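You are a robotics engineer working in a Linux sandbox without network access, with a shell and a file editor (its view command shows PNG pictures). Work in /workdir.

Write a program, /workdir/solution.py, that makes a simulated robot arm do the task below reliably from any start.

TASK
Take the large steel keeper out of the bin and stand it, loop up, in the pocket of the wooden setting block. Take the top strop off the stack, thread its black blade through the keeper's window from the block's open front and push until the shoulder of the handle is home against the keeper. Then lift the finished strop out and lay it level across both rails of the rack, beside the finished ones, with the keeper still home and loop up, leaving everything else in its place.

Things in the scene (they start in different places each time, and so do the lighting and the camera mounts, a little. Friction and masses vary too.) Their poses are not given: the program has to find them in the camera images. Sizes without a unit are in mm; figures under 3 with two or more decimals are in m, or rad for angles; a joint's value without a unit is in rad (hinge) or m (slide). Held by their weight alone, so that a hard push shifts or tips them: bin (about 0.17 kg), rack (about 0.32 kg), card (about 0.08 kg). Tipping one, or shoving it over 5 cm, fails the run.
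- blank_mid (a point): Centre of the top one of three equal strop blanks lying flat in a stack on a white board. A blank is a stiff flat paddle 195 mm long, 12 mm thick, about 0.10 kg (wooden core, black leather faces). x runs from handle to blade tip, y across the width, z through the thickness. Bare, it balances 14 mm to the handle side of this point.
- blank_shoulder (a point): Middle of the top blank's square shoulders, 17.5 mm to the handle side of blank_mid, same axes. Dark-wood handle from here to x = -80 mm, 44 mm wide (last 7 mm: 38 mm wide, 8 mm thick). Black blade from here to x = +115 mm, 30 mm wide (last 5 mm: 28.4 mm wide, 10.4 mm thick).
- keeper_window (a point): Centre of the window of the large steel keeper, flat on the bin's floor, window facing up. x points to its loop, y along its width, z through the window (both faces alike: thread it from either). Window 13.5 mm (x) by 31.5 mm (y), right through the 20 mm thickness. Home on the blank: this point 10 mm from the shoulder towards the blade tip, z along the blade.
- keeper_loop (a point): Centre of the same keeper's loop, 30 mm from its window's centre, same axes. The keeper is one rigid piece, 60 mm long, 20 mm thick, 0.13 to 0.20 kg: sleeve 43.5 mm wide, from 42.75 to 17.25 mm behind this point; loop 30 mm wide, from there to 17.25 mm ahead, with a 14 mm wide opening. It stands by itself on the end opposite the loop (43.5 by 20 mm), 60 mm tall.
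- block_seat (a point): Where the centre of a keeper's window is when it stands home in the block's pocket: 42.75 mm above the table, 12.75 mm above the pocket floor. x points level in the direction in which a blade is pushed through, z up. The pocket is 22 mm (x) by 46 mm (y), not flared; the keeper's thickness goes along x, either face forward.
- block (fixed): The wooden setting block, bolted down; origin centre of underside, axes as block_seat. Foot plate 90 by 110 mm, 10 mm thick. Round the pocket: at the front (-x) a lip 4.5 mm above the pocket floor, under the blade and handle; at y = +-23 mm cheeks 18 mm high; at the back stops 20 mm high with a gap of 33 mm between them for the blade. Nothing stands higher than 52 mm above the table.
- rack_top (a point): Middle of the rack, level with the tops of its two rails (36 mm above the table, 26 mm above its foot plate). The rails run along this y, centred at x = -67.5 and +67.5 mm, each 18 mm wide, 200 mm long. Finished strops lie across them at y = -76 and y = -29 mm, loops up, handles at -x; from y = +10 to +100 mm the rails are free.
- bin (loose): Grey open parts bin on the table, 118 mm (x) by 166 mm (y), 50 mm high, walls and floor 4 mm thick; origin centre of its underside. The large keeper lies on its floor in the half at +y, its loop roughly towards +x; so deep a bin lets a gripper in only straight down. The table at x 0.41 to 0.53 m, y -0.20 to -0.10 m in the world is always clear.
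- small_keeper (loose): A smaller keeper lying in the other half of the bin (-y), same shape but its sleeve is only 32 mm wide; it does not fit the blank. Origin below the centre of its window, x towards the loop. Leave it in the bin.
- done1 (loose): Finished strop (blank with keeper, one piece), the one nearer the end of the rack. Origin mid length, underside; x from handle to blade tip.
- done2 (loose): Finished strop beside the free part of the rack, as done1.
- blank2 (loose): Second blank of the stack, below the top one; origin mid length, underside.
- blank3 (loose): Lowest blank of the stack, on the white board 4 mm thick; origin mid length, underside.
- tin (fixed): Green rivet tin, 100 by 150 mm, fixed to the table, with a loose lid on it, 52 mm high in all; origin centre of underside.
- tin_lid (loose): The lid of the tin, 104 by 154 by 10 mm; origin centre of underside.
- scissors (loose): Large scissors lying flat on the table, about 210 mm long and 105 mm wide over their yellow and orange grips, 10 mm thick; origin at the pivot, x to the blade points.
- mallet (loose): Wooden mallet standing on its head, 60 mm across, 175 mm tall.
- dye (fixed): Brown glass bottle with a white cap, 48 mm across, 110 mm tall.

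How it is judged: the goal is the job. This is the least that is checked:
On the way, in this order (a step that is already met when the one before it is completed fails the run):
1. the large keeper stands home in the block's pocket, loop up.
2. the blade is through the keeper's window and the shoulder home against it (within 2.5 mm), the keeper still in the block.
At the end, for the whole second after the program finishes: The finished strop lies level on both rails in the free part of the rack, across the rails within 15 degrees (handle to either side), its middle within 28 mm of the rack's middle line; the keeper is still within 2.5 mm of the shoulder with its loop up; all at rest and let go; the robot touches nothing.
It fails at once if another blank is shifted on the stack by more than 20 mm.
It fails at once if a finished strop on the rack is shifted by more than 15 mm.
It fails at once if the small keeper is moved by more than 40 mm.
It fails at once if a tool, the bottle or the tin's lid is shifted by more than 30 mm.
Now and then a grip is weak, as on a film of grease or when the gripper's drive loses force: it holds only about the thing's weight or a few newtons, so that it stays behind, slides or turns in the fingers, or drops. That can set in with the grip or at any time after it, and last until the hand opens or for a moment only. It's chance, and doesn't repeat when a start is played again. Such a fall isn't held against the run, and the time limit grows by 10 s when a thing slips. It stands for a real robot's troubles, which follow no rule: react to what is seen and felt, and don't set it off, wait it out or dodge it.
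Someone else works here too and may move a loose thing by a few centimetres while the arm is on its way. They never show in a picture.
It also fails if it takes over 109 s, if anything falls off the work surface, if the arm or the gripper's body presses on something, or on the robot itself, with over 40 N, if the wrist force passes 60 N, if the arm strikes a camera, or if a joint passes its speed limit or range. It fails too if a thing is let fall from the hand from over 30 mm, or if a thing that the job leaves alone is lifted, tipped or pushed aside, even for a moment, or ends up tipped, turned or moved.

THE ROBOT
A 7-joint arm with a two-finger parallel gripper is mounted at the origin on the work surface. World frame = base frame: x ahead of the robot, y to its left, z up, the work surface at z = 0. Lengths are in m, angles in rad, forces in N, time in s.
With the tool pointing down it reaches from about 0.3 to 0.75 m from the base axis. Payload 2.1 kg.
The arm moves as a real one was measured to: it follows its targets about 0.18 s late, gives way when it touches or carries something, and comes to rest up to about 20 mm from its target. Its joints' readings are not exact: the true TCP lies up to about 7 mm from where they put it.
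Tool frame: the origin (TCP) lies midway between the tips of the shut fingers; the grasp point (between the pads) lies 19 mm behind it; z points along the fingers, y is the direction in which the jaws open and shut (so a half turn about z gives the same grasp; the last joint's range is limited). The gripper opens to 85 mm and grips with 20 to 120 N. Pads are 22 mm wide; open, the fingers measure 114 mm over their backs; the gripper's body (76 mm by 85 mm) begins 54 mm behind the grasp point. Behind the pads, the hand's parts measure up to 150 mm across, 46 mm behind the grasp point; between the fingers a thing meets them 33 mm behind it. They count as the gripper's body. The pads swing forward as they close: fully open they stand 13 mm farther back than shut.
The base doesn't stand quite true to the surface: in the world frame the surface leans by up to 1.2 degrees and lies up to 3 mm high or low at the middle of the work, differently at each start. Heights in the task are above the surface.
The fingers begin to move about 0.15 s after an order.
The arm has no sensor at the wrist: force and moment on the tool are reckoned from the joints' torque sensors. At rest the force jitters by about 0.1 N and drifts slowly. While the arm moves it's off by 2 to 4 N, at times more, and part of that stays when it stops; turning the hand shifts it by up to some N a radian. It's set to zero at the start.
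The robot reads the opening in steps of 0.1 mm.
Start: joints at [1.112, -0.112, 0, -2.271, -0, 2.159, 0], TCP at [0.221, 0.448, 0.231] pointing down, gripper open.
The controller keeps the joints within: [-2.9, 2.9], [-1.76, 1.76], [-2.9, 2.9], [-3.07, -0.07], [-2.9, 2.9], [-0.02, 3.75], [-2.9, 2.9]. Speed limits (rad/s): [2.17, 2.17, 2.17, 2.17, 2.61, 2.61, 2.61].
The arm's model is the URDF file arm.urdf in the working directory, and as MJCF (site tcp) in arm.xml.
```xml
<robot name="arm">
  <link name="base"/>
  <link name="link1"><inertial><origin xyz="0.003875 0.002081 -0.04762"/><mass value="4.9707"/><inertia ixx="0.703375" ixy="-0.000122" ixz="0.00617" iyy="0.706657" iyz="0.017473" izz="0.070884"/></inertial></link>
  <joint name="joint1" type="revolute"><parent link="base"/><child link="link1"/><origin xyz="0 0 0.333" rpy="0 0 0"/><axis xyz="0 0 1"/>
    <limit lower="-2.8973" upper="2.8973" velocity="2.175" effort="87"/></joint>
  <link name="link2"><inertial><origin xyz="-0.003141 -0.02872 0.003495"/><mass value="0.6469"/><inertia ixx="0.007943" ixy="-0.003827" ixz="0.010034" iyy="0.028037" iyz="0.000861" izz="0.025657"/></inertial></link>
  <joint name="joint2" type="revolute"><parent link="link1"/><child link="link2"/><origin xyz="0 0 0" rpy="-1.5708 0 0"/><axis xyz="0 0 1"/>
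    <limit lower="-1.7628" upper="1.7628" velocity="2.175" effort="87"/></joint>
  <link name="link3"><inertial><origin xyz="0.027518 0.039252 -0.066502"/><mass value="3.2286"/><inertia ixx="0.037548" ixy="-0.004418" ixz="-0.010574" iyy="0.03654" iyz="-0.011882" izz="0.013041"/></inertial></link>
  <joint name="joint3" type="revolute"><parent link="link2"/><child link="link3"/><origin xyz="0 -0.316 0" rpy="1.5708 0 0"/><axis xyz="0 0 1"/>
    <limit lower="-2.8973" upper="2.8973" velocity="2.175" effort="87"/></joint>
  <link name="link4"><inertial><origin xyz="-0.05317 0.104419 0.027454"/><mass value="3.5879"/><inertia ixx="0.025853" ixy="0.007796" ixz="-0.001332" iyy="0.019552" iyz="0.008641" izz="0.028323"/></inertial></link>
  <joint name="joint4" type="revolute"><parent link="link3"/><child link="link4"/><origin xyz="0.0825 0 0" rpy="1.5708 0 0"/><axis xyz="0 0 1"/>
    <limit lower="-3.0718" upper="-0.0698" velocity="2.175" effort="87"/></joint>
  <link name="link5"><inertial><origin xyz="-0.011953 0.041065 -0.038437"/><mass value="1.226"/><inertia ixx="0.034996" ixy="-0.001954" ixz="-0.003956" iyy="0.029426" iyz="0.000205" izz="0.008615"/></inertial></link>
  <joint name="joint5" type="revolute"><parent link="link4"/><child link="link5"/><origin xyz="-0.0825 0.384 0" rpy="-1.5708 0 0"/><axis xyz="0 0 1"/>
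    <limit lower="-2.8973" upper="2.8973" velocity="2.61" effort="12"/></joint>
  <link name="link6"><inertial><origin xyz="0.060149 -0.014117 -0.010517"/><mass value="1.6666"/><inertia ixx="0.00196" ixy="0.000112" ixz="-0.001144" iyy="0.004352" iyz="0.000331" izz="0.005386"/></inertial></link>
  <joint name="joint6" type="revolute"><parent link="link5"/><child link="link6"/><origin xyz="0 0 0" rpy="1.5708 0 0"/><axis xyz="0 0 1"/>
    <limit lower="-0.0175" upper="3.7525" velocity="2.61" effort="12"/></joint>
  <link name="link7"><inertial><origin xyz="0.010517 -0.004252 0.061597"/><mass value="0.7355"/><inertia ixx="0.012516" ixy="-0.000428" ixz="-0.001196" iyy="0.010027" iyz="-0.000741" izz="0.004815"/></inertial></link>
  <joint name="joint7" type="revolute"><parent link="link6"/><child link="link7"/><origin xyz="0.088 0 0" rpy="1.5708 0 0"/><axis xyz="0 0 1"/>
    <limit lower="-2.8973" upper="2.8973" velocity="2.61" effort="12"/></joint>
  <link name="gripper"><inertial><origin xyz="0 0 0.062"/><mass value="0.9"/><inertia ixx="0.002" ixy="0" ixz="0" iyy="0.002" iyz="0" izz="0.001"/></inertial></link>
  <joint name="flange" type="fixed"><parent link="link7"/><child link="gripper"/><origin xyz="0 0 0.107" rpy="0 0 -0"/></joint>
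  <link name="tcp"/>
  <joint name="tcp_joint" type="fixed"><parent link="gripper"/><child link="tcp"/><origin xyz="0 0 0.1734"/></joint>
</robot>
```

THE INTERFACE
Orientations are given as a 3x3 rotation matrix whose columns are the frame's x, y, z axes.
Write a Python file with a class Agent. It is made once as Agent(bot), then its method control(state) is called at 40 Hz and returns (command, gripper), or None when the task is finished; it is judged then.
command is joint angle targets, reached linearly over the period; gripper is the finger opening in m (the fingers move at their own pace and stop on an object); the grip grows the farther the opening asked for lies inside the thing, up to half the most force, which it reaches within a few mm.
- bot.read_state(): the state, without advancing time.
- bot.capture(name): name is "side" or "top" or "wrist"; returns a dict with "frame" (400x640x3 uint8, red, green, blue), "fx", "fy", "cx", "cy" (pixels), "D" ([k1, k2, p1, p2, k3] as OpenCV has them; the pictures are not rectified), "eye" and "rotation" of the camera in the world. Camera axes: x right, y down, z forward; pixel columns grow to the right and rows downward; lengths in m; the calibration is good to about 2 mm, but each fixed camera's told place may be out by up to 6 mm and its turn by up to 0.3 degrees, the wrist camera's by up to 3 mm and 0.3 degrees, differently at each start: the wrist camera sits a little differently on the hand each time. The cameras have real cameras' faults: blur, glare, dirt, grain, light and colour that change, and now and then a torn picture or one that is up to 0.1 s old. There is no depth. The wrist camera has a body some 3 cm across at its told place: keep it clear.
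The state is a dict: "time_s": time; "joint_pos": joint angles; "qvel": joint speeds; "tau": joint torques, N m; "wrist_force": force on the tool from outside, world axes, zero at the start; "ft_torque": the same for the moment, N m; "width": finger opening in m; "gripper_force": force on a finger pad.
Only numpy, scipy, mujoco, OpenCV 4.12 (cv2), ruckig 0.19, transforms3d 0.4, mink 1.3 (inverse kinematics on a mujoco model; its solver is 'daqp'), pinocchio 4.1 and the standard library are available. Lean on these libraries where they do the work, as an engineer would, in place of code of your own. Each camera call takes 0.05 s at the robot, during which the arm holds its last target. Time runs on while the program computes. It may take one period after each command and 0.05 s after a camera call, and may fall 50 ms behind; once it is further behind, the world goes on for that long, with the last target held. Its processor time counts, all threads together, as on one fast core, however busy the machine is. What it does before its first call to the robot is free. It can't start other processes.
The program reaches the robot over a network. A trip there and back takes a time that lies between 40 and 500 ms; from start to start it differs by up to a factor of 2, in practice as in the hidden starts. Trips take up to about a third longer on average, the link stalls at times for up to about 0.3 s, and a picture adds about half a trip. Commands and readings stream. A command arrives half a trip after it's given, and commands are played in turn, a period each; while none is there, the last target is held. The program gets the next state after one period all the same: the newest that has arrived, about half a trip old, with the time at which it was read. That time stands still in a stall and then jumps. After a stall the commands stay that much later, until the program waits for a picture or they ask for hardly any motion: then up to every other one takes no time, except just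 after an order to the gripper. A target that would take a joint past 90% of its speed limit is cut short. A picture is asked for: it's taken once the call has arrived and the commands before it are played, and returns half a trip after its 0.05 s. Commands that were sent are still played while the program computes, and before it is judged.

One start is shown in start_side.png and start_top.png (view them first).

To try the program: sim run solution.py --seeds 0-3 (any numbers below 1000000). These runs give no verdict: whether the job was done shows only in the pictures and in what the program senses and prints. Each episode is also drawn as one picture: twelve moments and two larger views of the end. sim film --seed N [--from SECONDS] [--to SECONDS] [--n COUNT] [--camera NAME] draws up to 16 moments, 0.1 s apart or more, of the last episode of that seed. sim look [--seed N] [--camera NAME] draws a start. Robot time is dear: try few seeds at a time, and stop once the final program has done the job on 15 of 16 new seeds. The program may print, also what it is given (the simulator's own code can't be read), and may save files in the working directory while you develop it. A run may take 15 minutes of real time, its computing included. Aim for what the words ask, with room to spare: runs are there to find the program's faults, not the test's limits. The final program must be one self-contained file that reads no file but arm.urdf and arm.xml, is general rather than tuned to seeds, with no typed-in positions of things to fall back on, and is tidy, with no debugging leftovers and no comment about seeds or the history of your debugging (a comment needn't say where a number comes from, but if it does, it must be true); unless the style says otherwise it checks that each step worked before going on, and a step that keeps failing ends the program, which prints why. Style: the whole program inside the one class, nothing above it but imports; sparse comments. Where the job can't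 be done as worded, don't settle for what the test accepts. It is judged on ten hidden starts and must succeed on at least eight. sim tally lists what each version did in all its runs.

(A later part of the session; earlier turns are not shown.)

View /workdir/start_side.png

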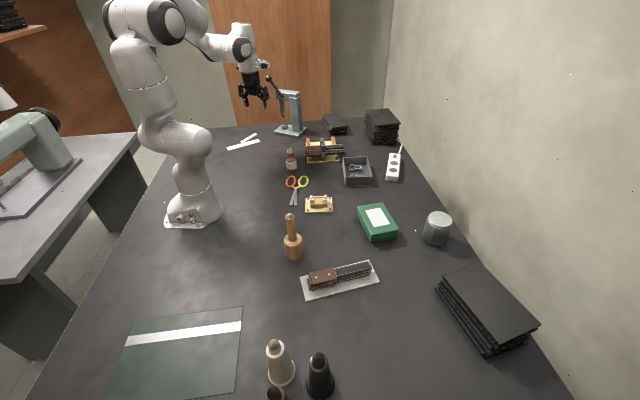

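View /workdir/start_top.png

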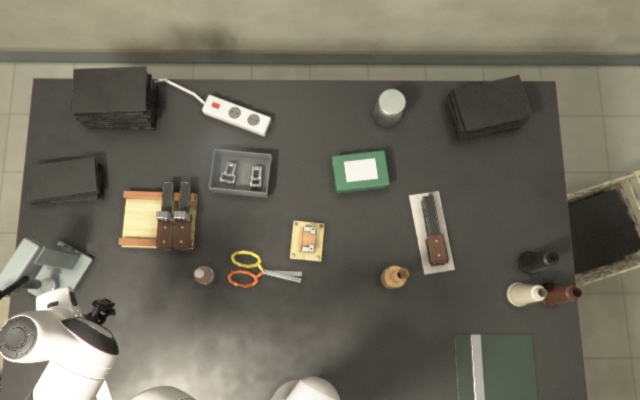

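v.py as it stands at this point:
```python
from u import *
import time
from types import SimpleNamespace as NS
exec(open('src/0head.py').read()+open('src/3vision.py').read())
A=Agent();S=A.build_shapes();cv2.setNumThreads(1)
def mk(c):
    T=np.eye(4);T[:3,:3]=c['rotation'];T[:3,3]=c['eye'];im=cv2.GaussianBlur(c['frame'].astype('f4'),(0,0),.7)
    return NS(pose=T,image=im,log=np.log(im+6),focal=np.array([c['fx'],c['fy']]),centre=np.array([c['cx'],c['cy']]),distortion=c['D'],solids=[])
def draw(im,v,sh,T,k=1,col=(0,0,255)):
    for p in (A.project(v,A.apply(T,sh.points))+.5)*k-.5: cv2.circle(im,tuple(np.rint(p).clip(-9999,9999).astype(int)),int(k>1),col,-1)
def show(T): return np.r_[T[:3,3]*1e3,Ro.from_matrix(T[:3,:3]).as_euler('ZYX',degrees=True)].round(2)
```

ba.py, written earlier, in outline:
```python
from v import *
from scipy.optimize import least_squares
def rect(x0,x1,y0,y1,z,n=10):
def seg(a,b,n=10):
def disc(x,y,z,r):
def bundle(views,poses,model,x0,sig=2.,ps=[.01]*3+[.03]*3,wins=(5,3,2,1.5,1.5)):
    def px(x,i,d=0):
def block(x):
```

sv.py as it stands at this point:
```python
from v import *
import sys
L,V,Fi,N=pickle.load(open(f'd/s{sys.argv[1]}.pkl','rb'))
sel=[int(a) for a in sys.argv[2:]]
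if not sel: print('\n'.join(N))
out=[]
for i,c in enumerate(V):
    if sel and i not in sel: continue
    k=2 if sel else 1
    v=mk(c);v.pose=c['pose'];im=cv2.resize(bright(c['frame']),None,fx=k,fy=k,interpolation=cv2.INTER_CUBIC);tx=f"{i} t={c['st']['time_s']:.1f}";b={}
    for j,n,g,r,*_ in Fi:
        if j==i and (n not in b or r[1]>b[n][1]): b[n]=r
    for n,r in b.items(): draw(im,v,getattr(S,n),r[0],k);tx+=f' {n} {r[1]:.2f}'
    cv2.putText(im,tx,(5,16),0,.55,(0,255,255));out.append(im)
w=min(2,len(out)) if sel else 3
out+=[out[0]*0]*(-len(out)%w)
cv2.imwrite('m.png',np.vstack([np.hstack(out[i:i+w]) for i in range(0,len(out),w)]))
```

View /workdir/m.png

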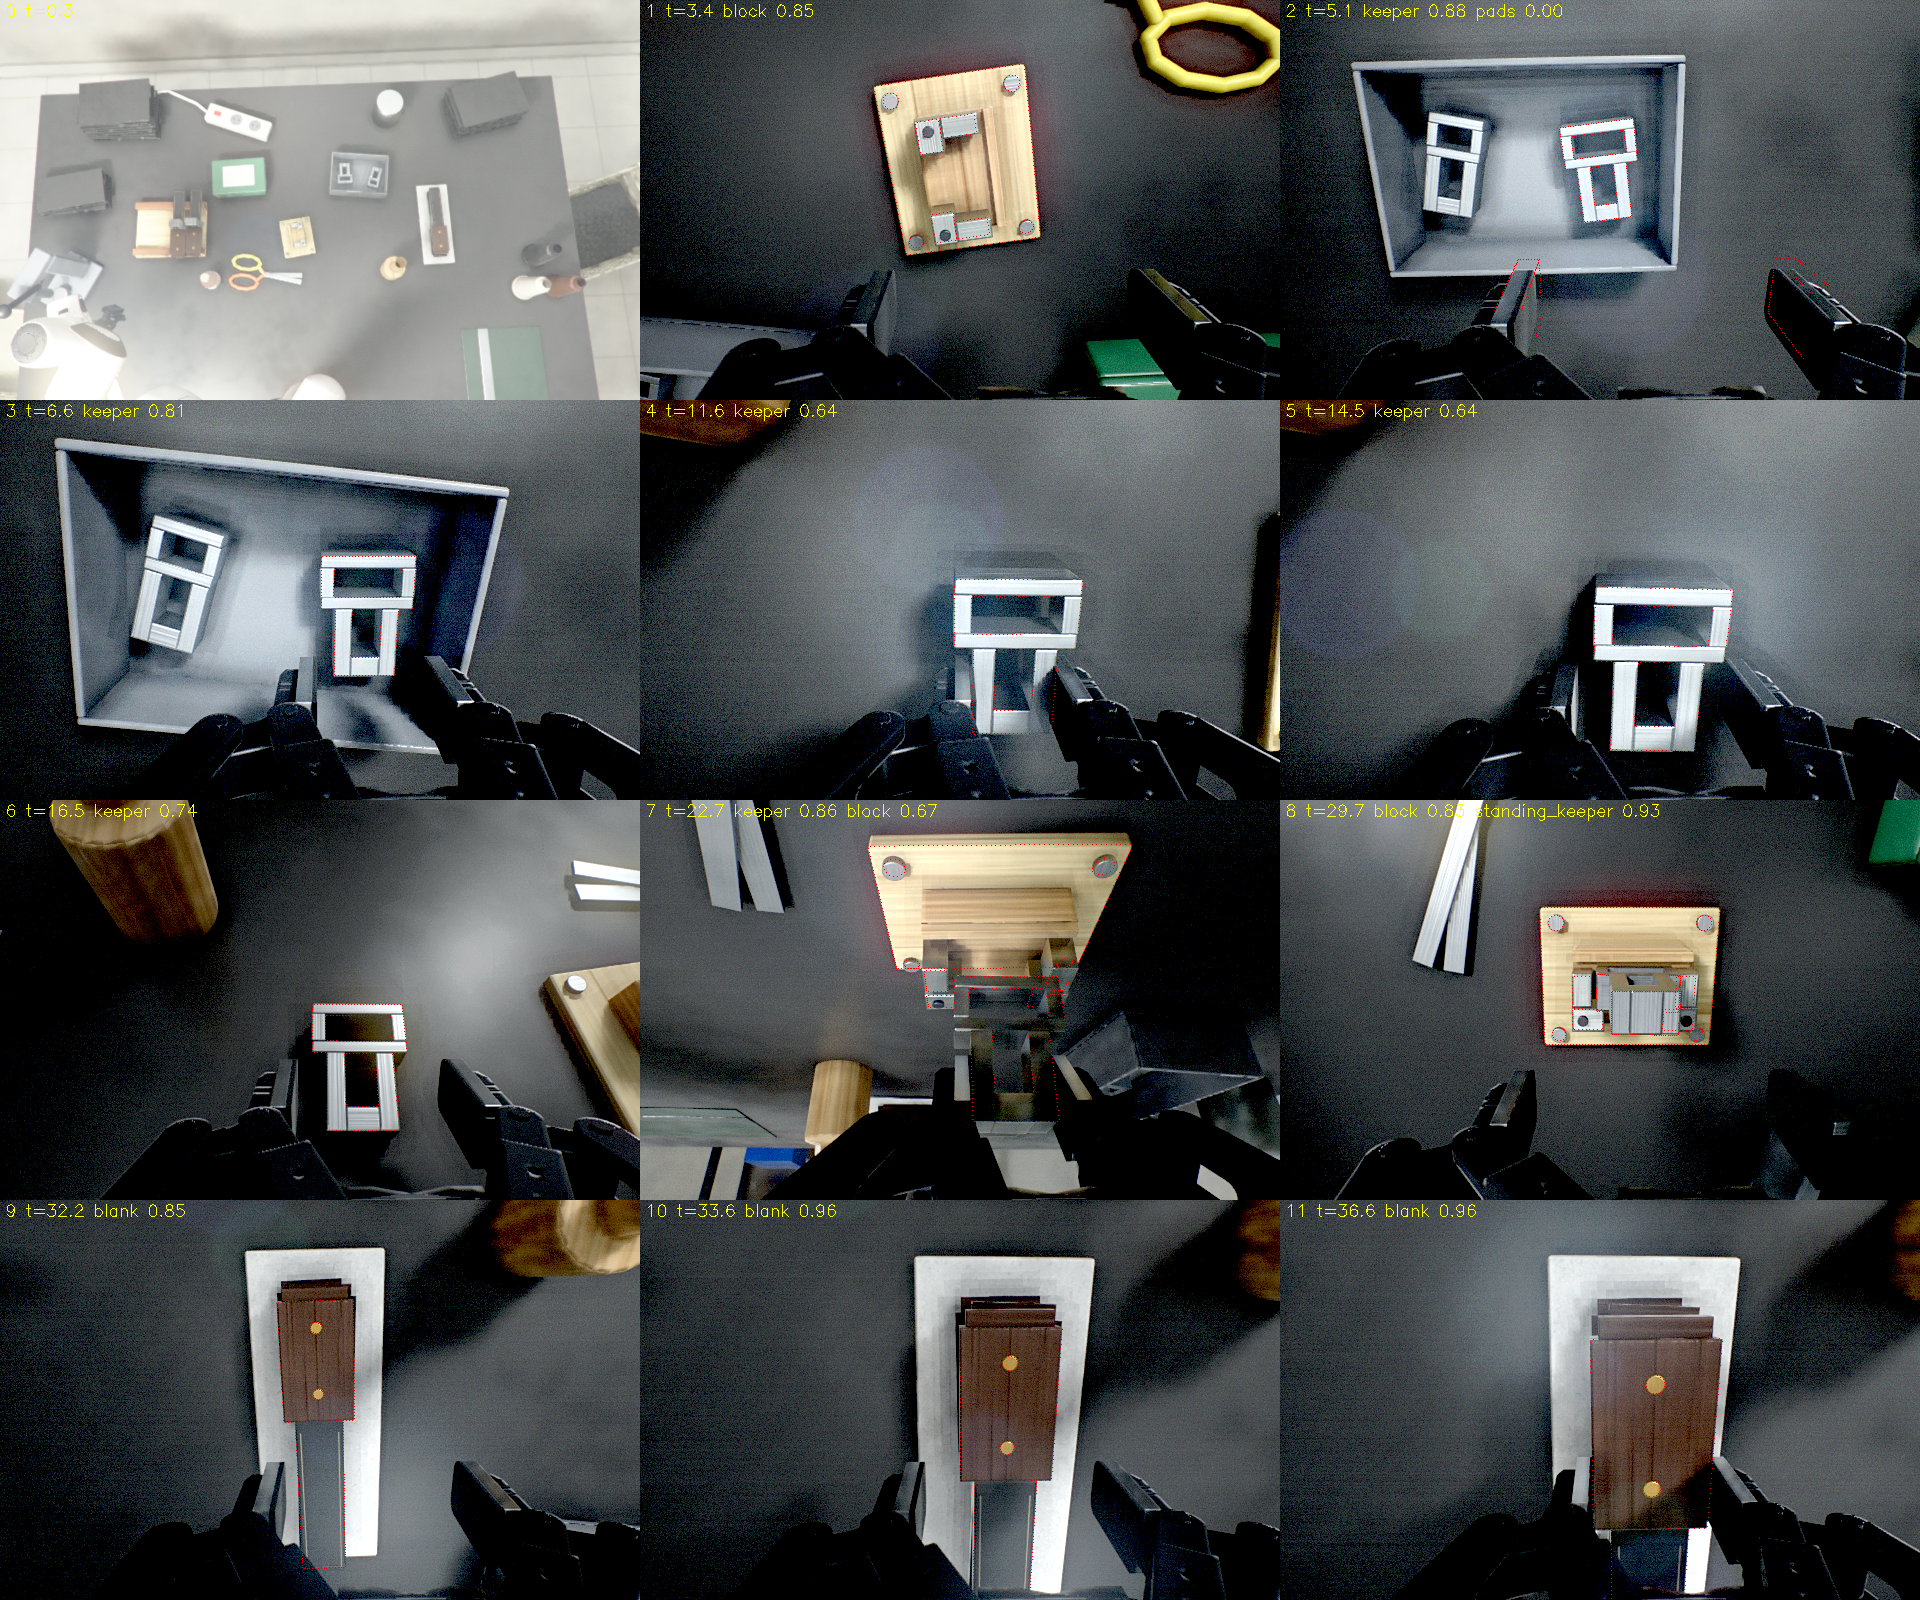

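```bash
cd /workdir; cat > pl.py <<'E'
from v import *
import sys
L,V,Fi,N=pickle.load(open(f'd/s{sys.argv[1]}.pkl','rb'));a,b=map(float,sys.argv[2:4]);pt=(float(sys.argv[4]),0,0) if len(sys.argv)>4 else (0,0,0)
L=[x for x in L if a<x[0]['time_s']<b];g=lambda k:np.array([x[0][k] for x in L]);t=g('time_s')
H=[fk(q) for q in g('joint_pos')];P=np.array([p+R@pt for p,R in H])*1e3;T=np.array([A.apply(x[3],pt) for x in L])*1e3
E=np.array([Ro.from_matrix(h[1]@x[3][:3,:3].T).as_rotvec(degrees=True) for h,x in zip(H,L)]).clip(-2,2)
m=lambda X:[(t,X[:,i]) for i in range(X.shape[1])]
plot([('xyz'[i],[(t,T[:,i]),(t,P[:,i])]) for i in range(3)]+[('rot',m(E)),('F',m(g('wrist_force'))),('trim',m(np.array([x[4] for x in L]))),('v',m(g('qvel'))),('grip',[(t,g('width')*1e3),(t,g('gripper_force'))])],sys.argv[5] if len(sys.argv)>5 else 'm.png',H=170)
E
python pl.py 1 38.6 45 .134; python pl.py 1 0 60 0 m2.png
```

View /workdir/m.png

View /workdir/m2.png

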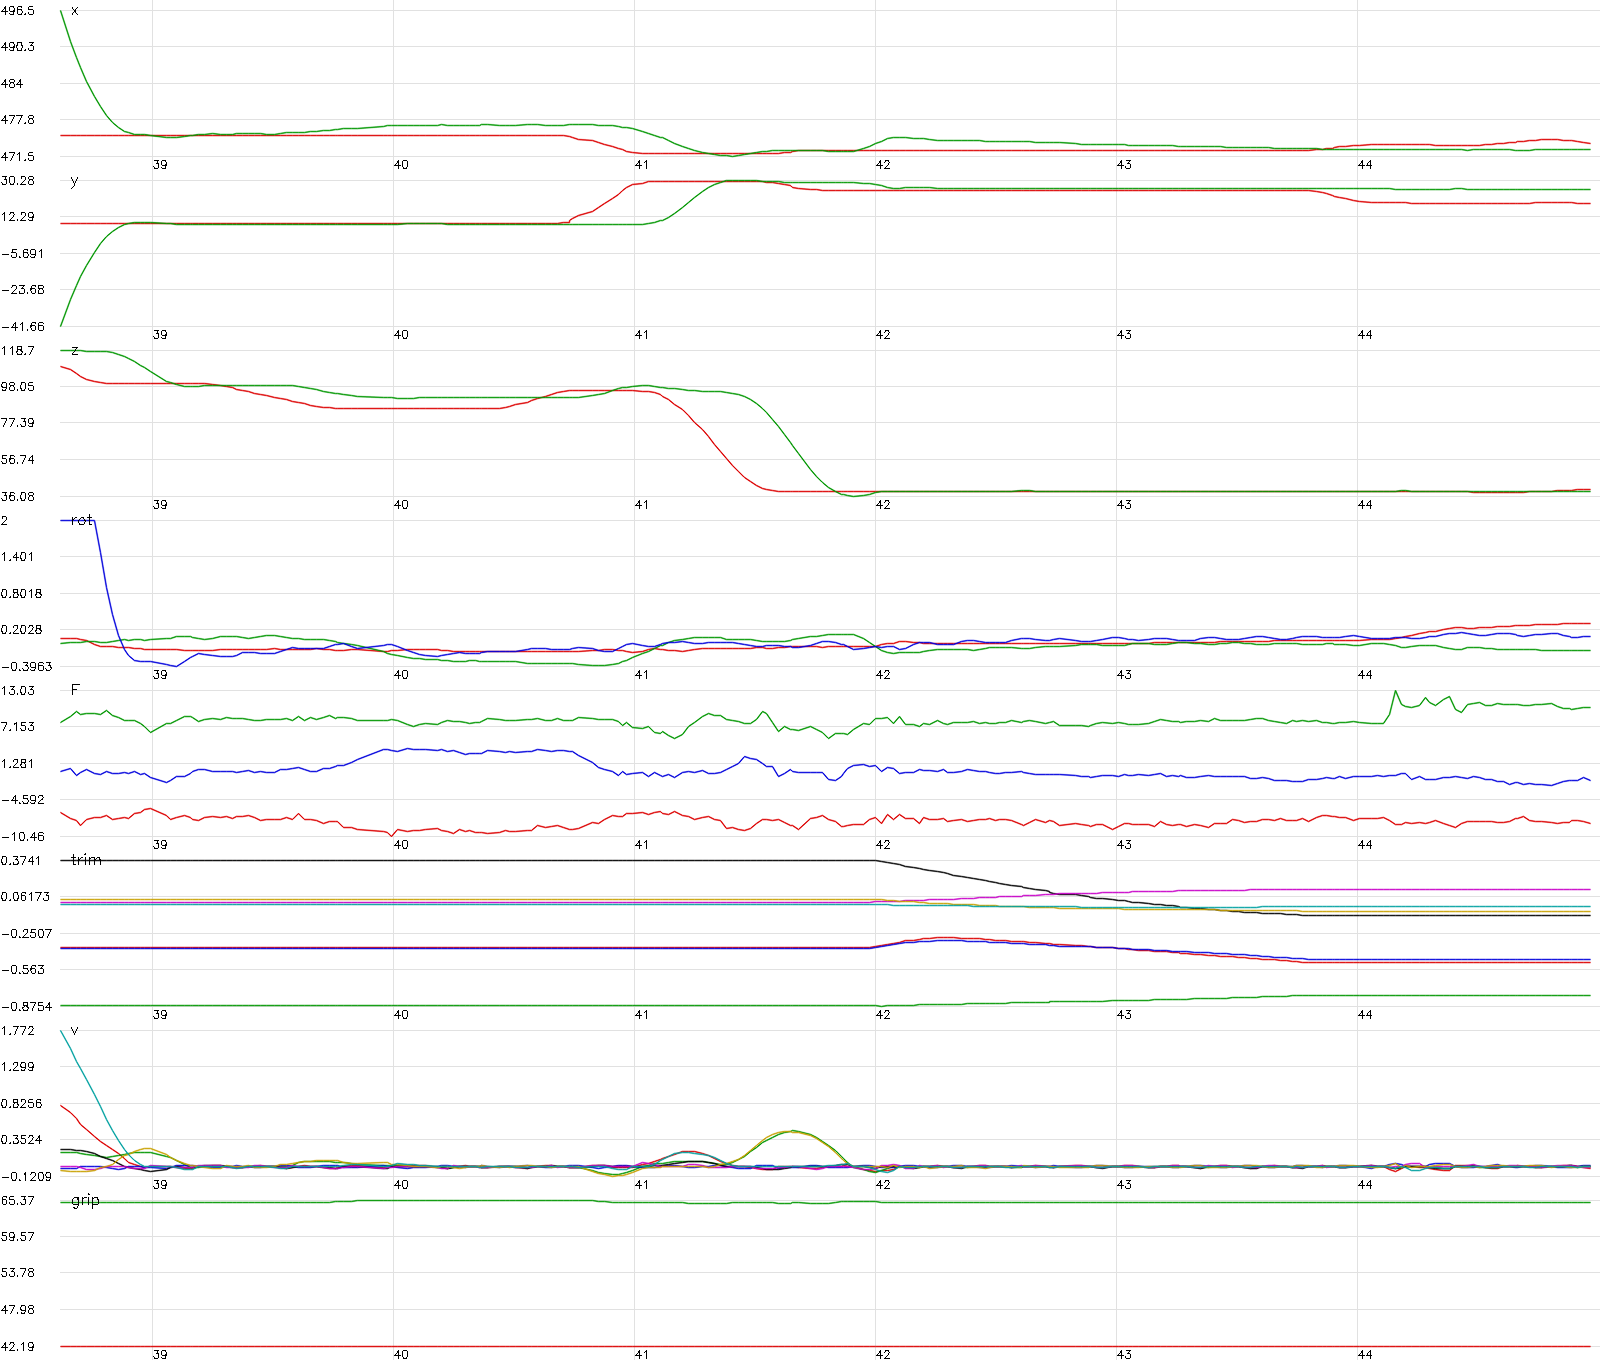

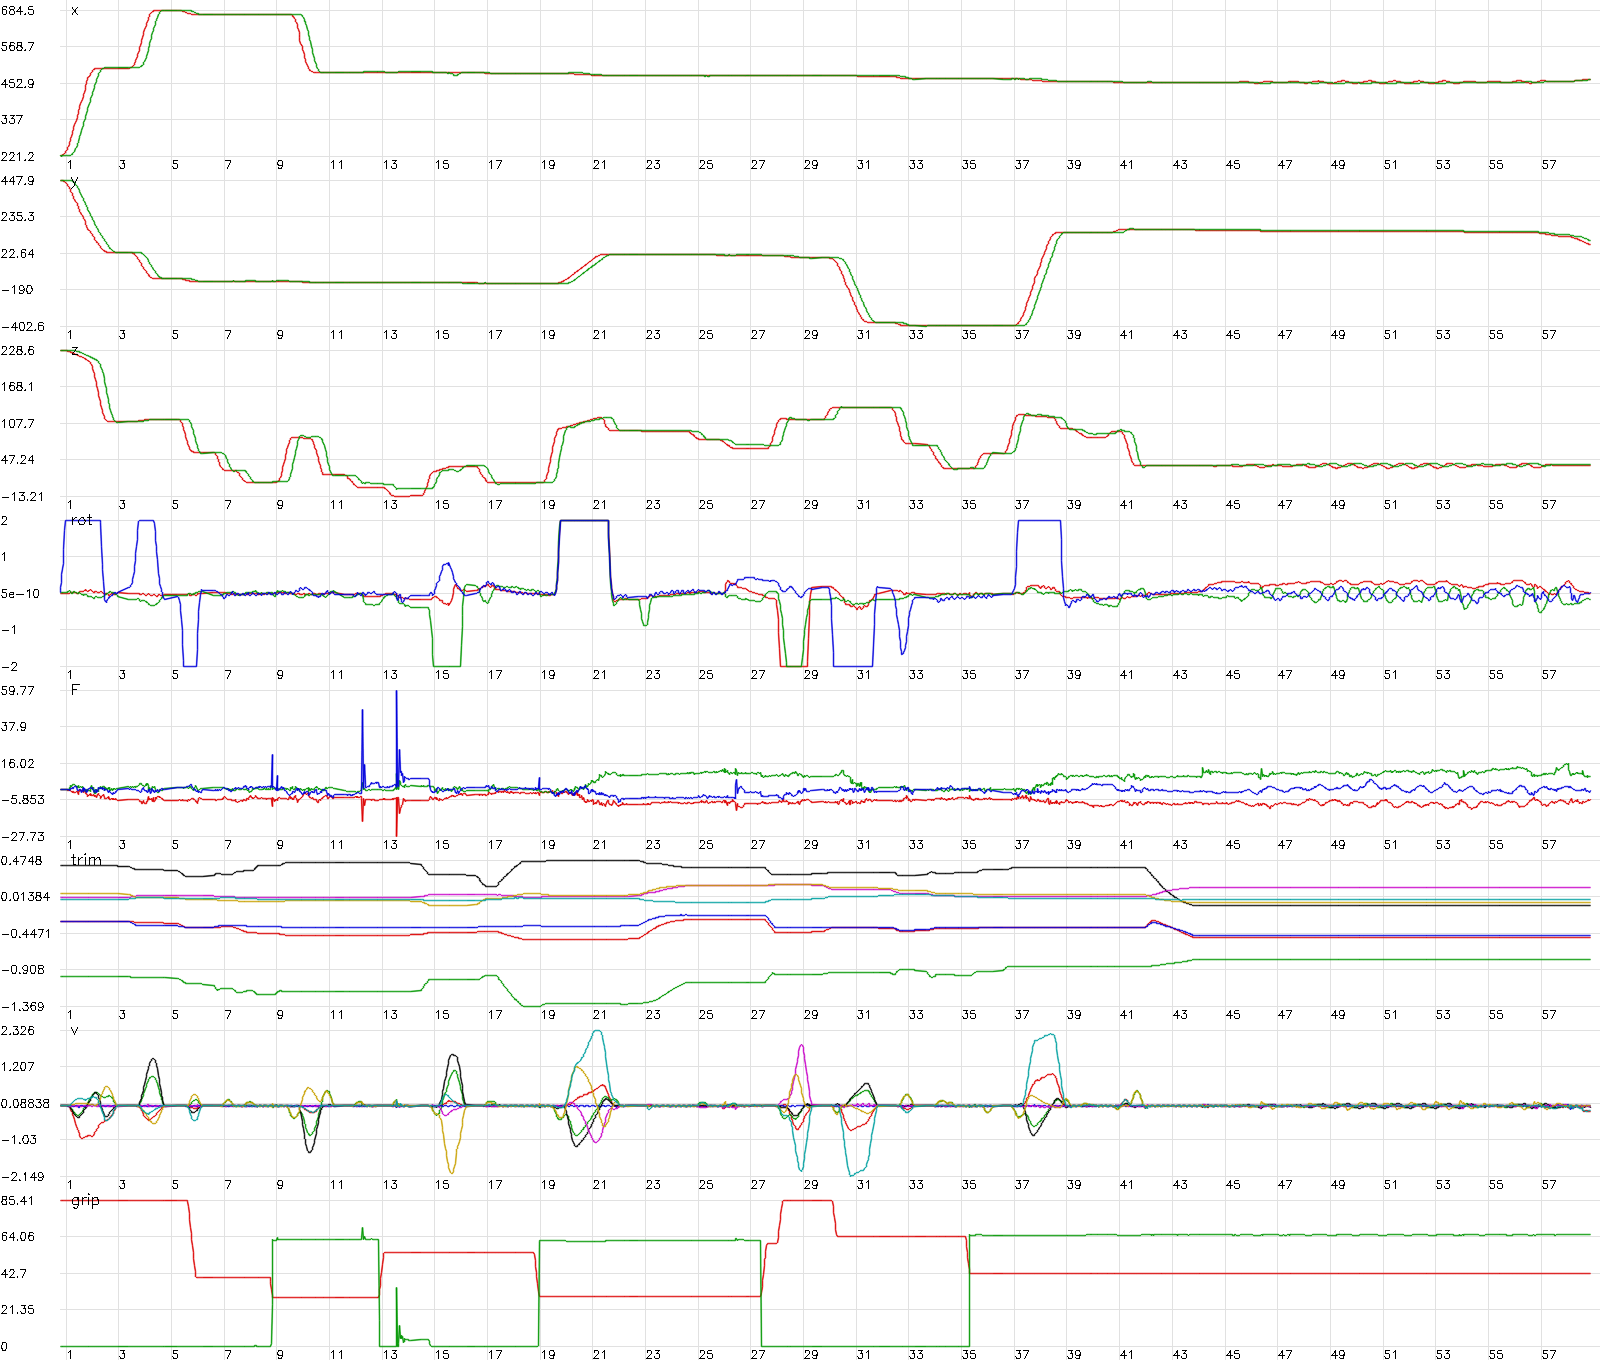

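```bash
cd /workdir; python - <<'E'
from ba import *
L,V,Fi,N=pickle.load(open('d/s1.pkl','rb'))
for x in L:
    s=x[0]
    if 39.55<s['time_s']<40.1 or 40.7<s['time_s']<41.0:
        p,R=fk(s['joint_pos']);print(round(s['time_s'],2),((p+R@[.134,0,0])[2]*1e3).round(2),s['wrist_force'].round(1),(R.T@s['ft_torque']).round(2),round(s['gripper_force'],2))
E
python sv.py 1 2 5 7 8
```

View /workdir/m.png

```text
39.56 98.65 [-7.5  8.4  0.2] [-0.18 -0.36  0.75] 64.92
39.58 98.45 [-7.9  8.1  0.3] [-0.24 -0.3   0.73] 64.92
39.61 98.07 [-6.9  8.7  0.5] [-0.17 -0.38  0.72] 64.92
39.63 97.56 [-7.9  8.1  0.3] [-0.27 -0.33  0.75] 64.92
39.66 96.9 [-7.8  8.6 -0.1] [-0.22 -0.36  0.76] 64.92
39.68 96.19 [-8.   8.3 -0.1] [-0.21 -0.35  0.79] 64.92
39.71 95.46 [-8.4  8.5  0.3] [-0.24 -0.31  0.82] 64.92
39.73 94.77 [-8.2  8.9  0.5] [-0.25 -0.29  0.8 ] 65.0
39.76 94.14 [-8.1  8.5  0.8] [-0.27 -0.26  0.79] 65.08
39.77 93.95 [-8.2  8.6  0.8] [-0.28 -0.24  0.8 ] 65.1
39.79 93.44 [-9.   8.5  0.8] [-0.42 -0.24  0.84] 65.16
39.83 92.91 [-9.1  8.4  1.4] [-0.38 -0.13  0.88] 65.2
39.85 92.61 [-9.4  8.2  1.9] [-0.41 -0.06  0.92] 65.22
39.85 92.61 [-9.4  8.2  1.9] [-0.41 -0.06  0.92] 65.22
39.85 92.61 [-9.4  8.2  1.9] [-0.41 -0.06  0.92] 65.22
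39.85 92.61 [-9.4  8.2  1.9] [-0.41 -0.06  0.92] 65.22
39.96 91.83 [-9.7  8.2  3.4] [-0.47 -0.01  0.93] 65.29
39.98 91.72 [-9.9  8.1  3.5] [-0.47 -0.01  0.94] 65.31
39.99 91.6 [-10.5   8.2   3.2] [-0.58 -0.01  0.95] 65.33
40.02 91.46 [-9.4  8.1  3.1] [-0.47  0.06  0.94] 65.36
40.06 91.45 [-9.7  7.5  3.6] [-0.52  0.15  0.92] 65.36
40.08 91.53 [-9.5  7.2  3.4] [-0.49  0.15  0.93] 65.37
40.08 91.53 [-9.5  7.2  3.4] [-0.49  0.15  0.93] 65.37
40.71 91.97 [-9.1  8.2  3.3] [-0.35  0.07  0.91] 65.32
40.73 91.99 [-9.4  8.   3.1] [-0.43  0.04  0.94] 65.31
40.73 91.99 [-9.4  8.   3.1] [-0.43  0.04  0.94] 65.31
40.74 92.0 [-9.4  8.2  3.1] [-0.45  0.01  0.93] 65.32
40.77 92.07 [-9.2  8.6  2.5] [-0.35 -0.09  0.88] 65.33
40.83 92.79 [-8.4  8.4  1.4] [-0.29 -0.02  0.8 ] 65.26
40.85 93.47 [-8.5  8.3  0.6] [-0.22 -0.09  0.8 ] 65.2
40.88 94.36 [-7.7  8.3  0.3] [-0.16 -0.16  0.75] 65.11
40.91 95.71 [-7.2  8.3 -0.1] [-0.19 -0.37  0.72] 64.93
40.93 96.66 [-7.3  7.9 -0.7] [-0.18 -0.42  0.73] 64.91
40.95 97.23 [-7.3  7.3 -0.1] [-0.22 -0.34  0.69] 64.91
40.97 97.73 [-6.8  7.7 -0.5] [-0.18 -0.4   0.65] 64.91
40.99 98.33 [-6.8  7.  -0.5] [-0.18 -0.34  0.65] 64.91
```

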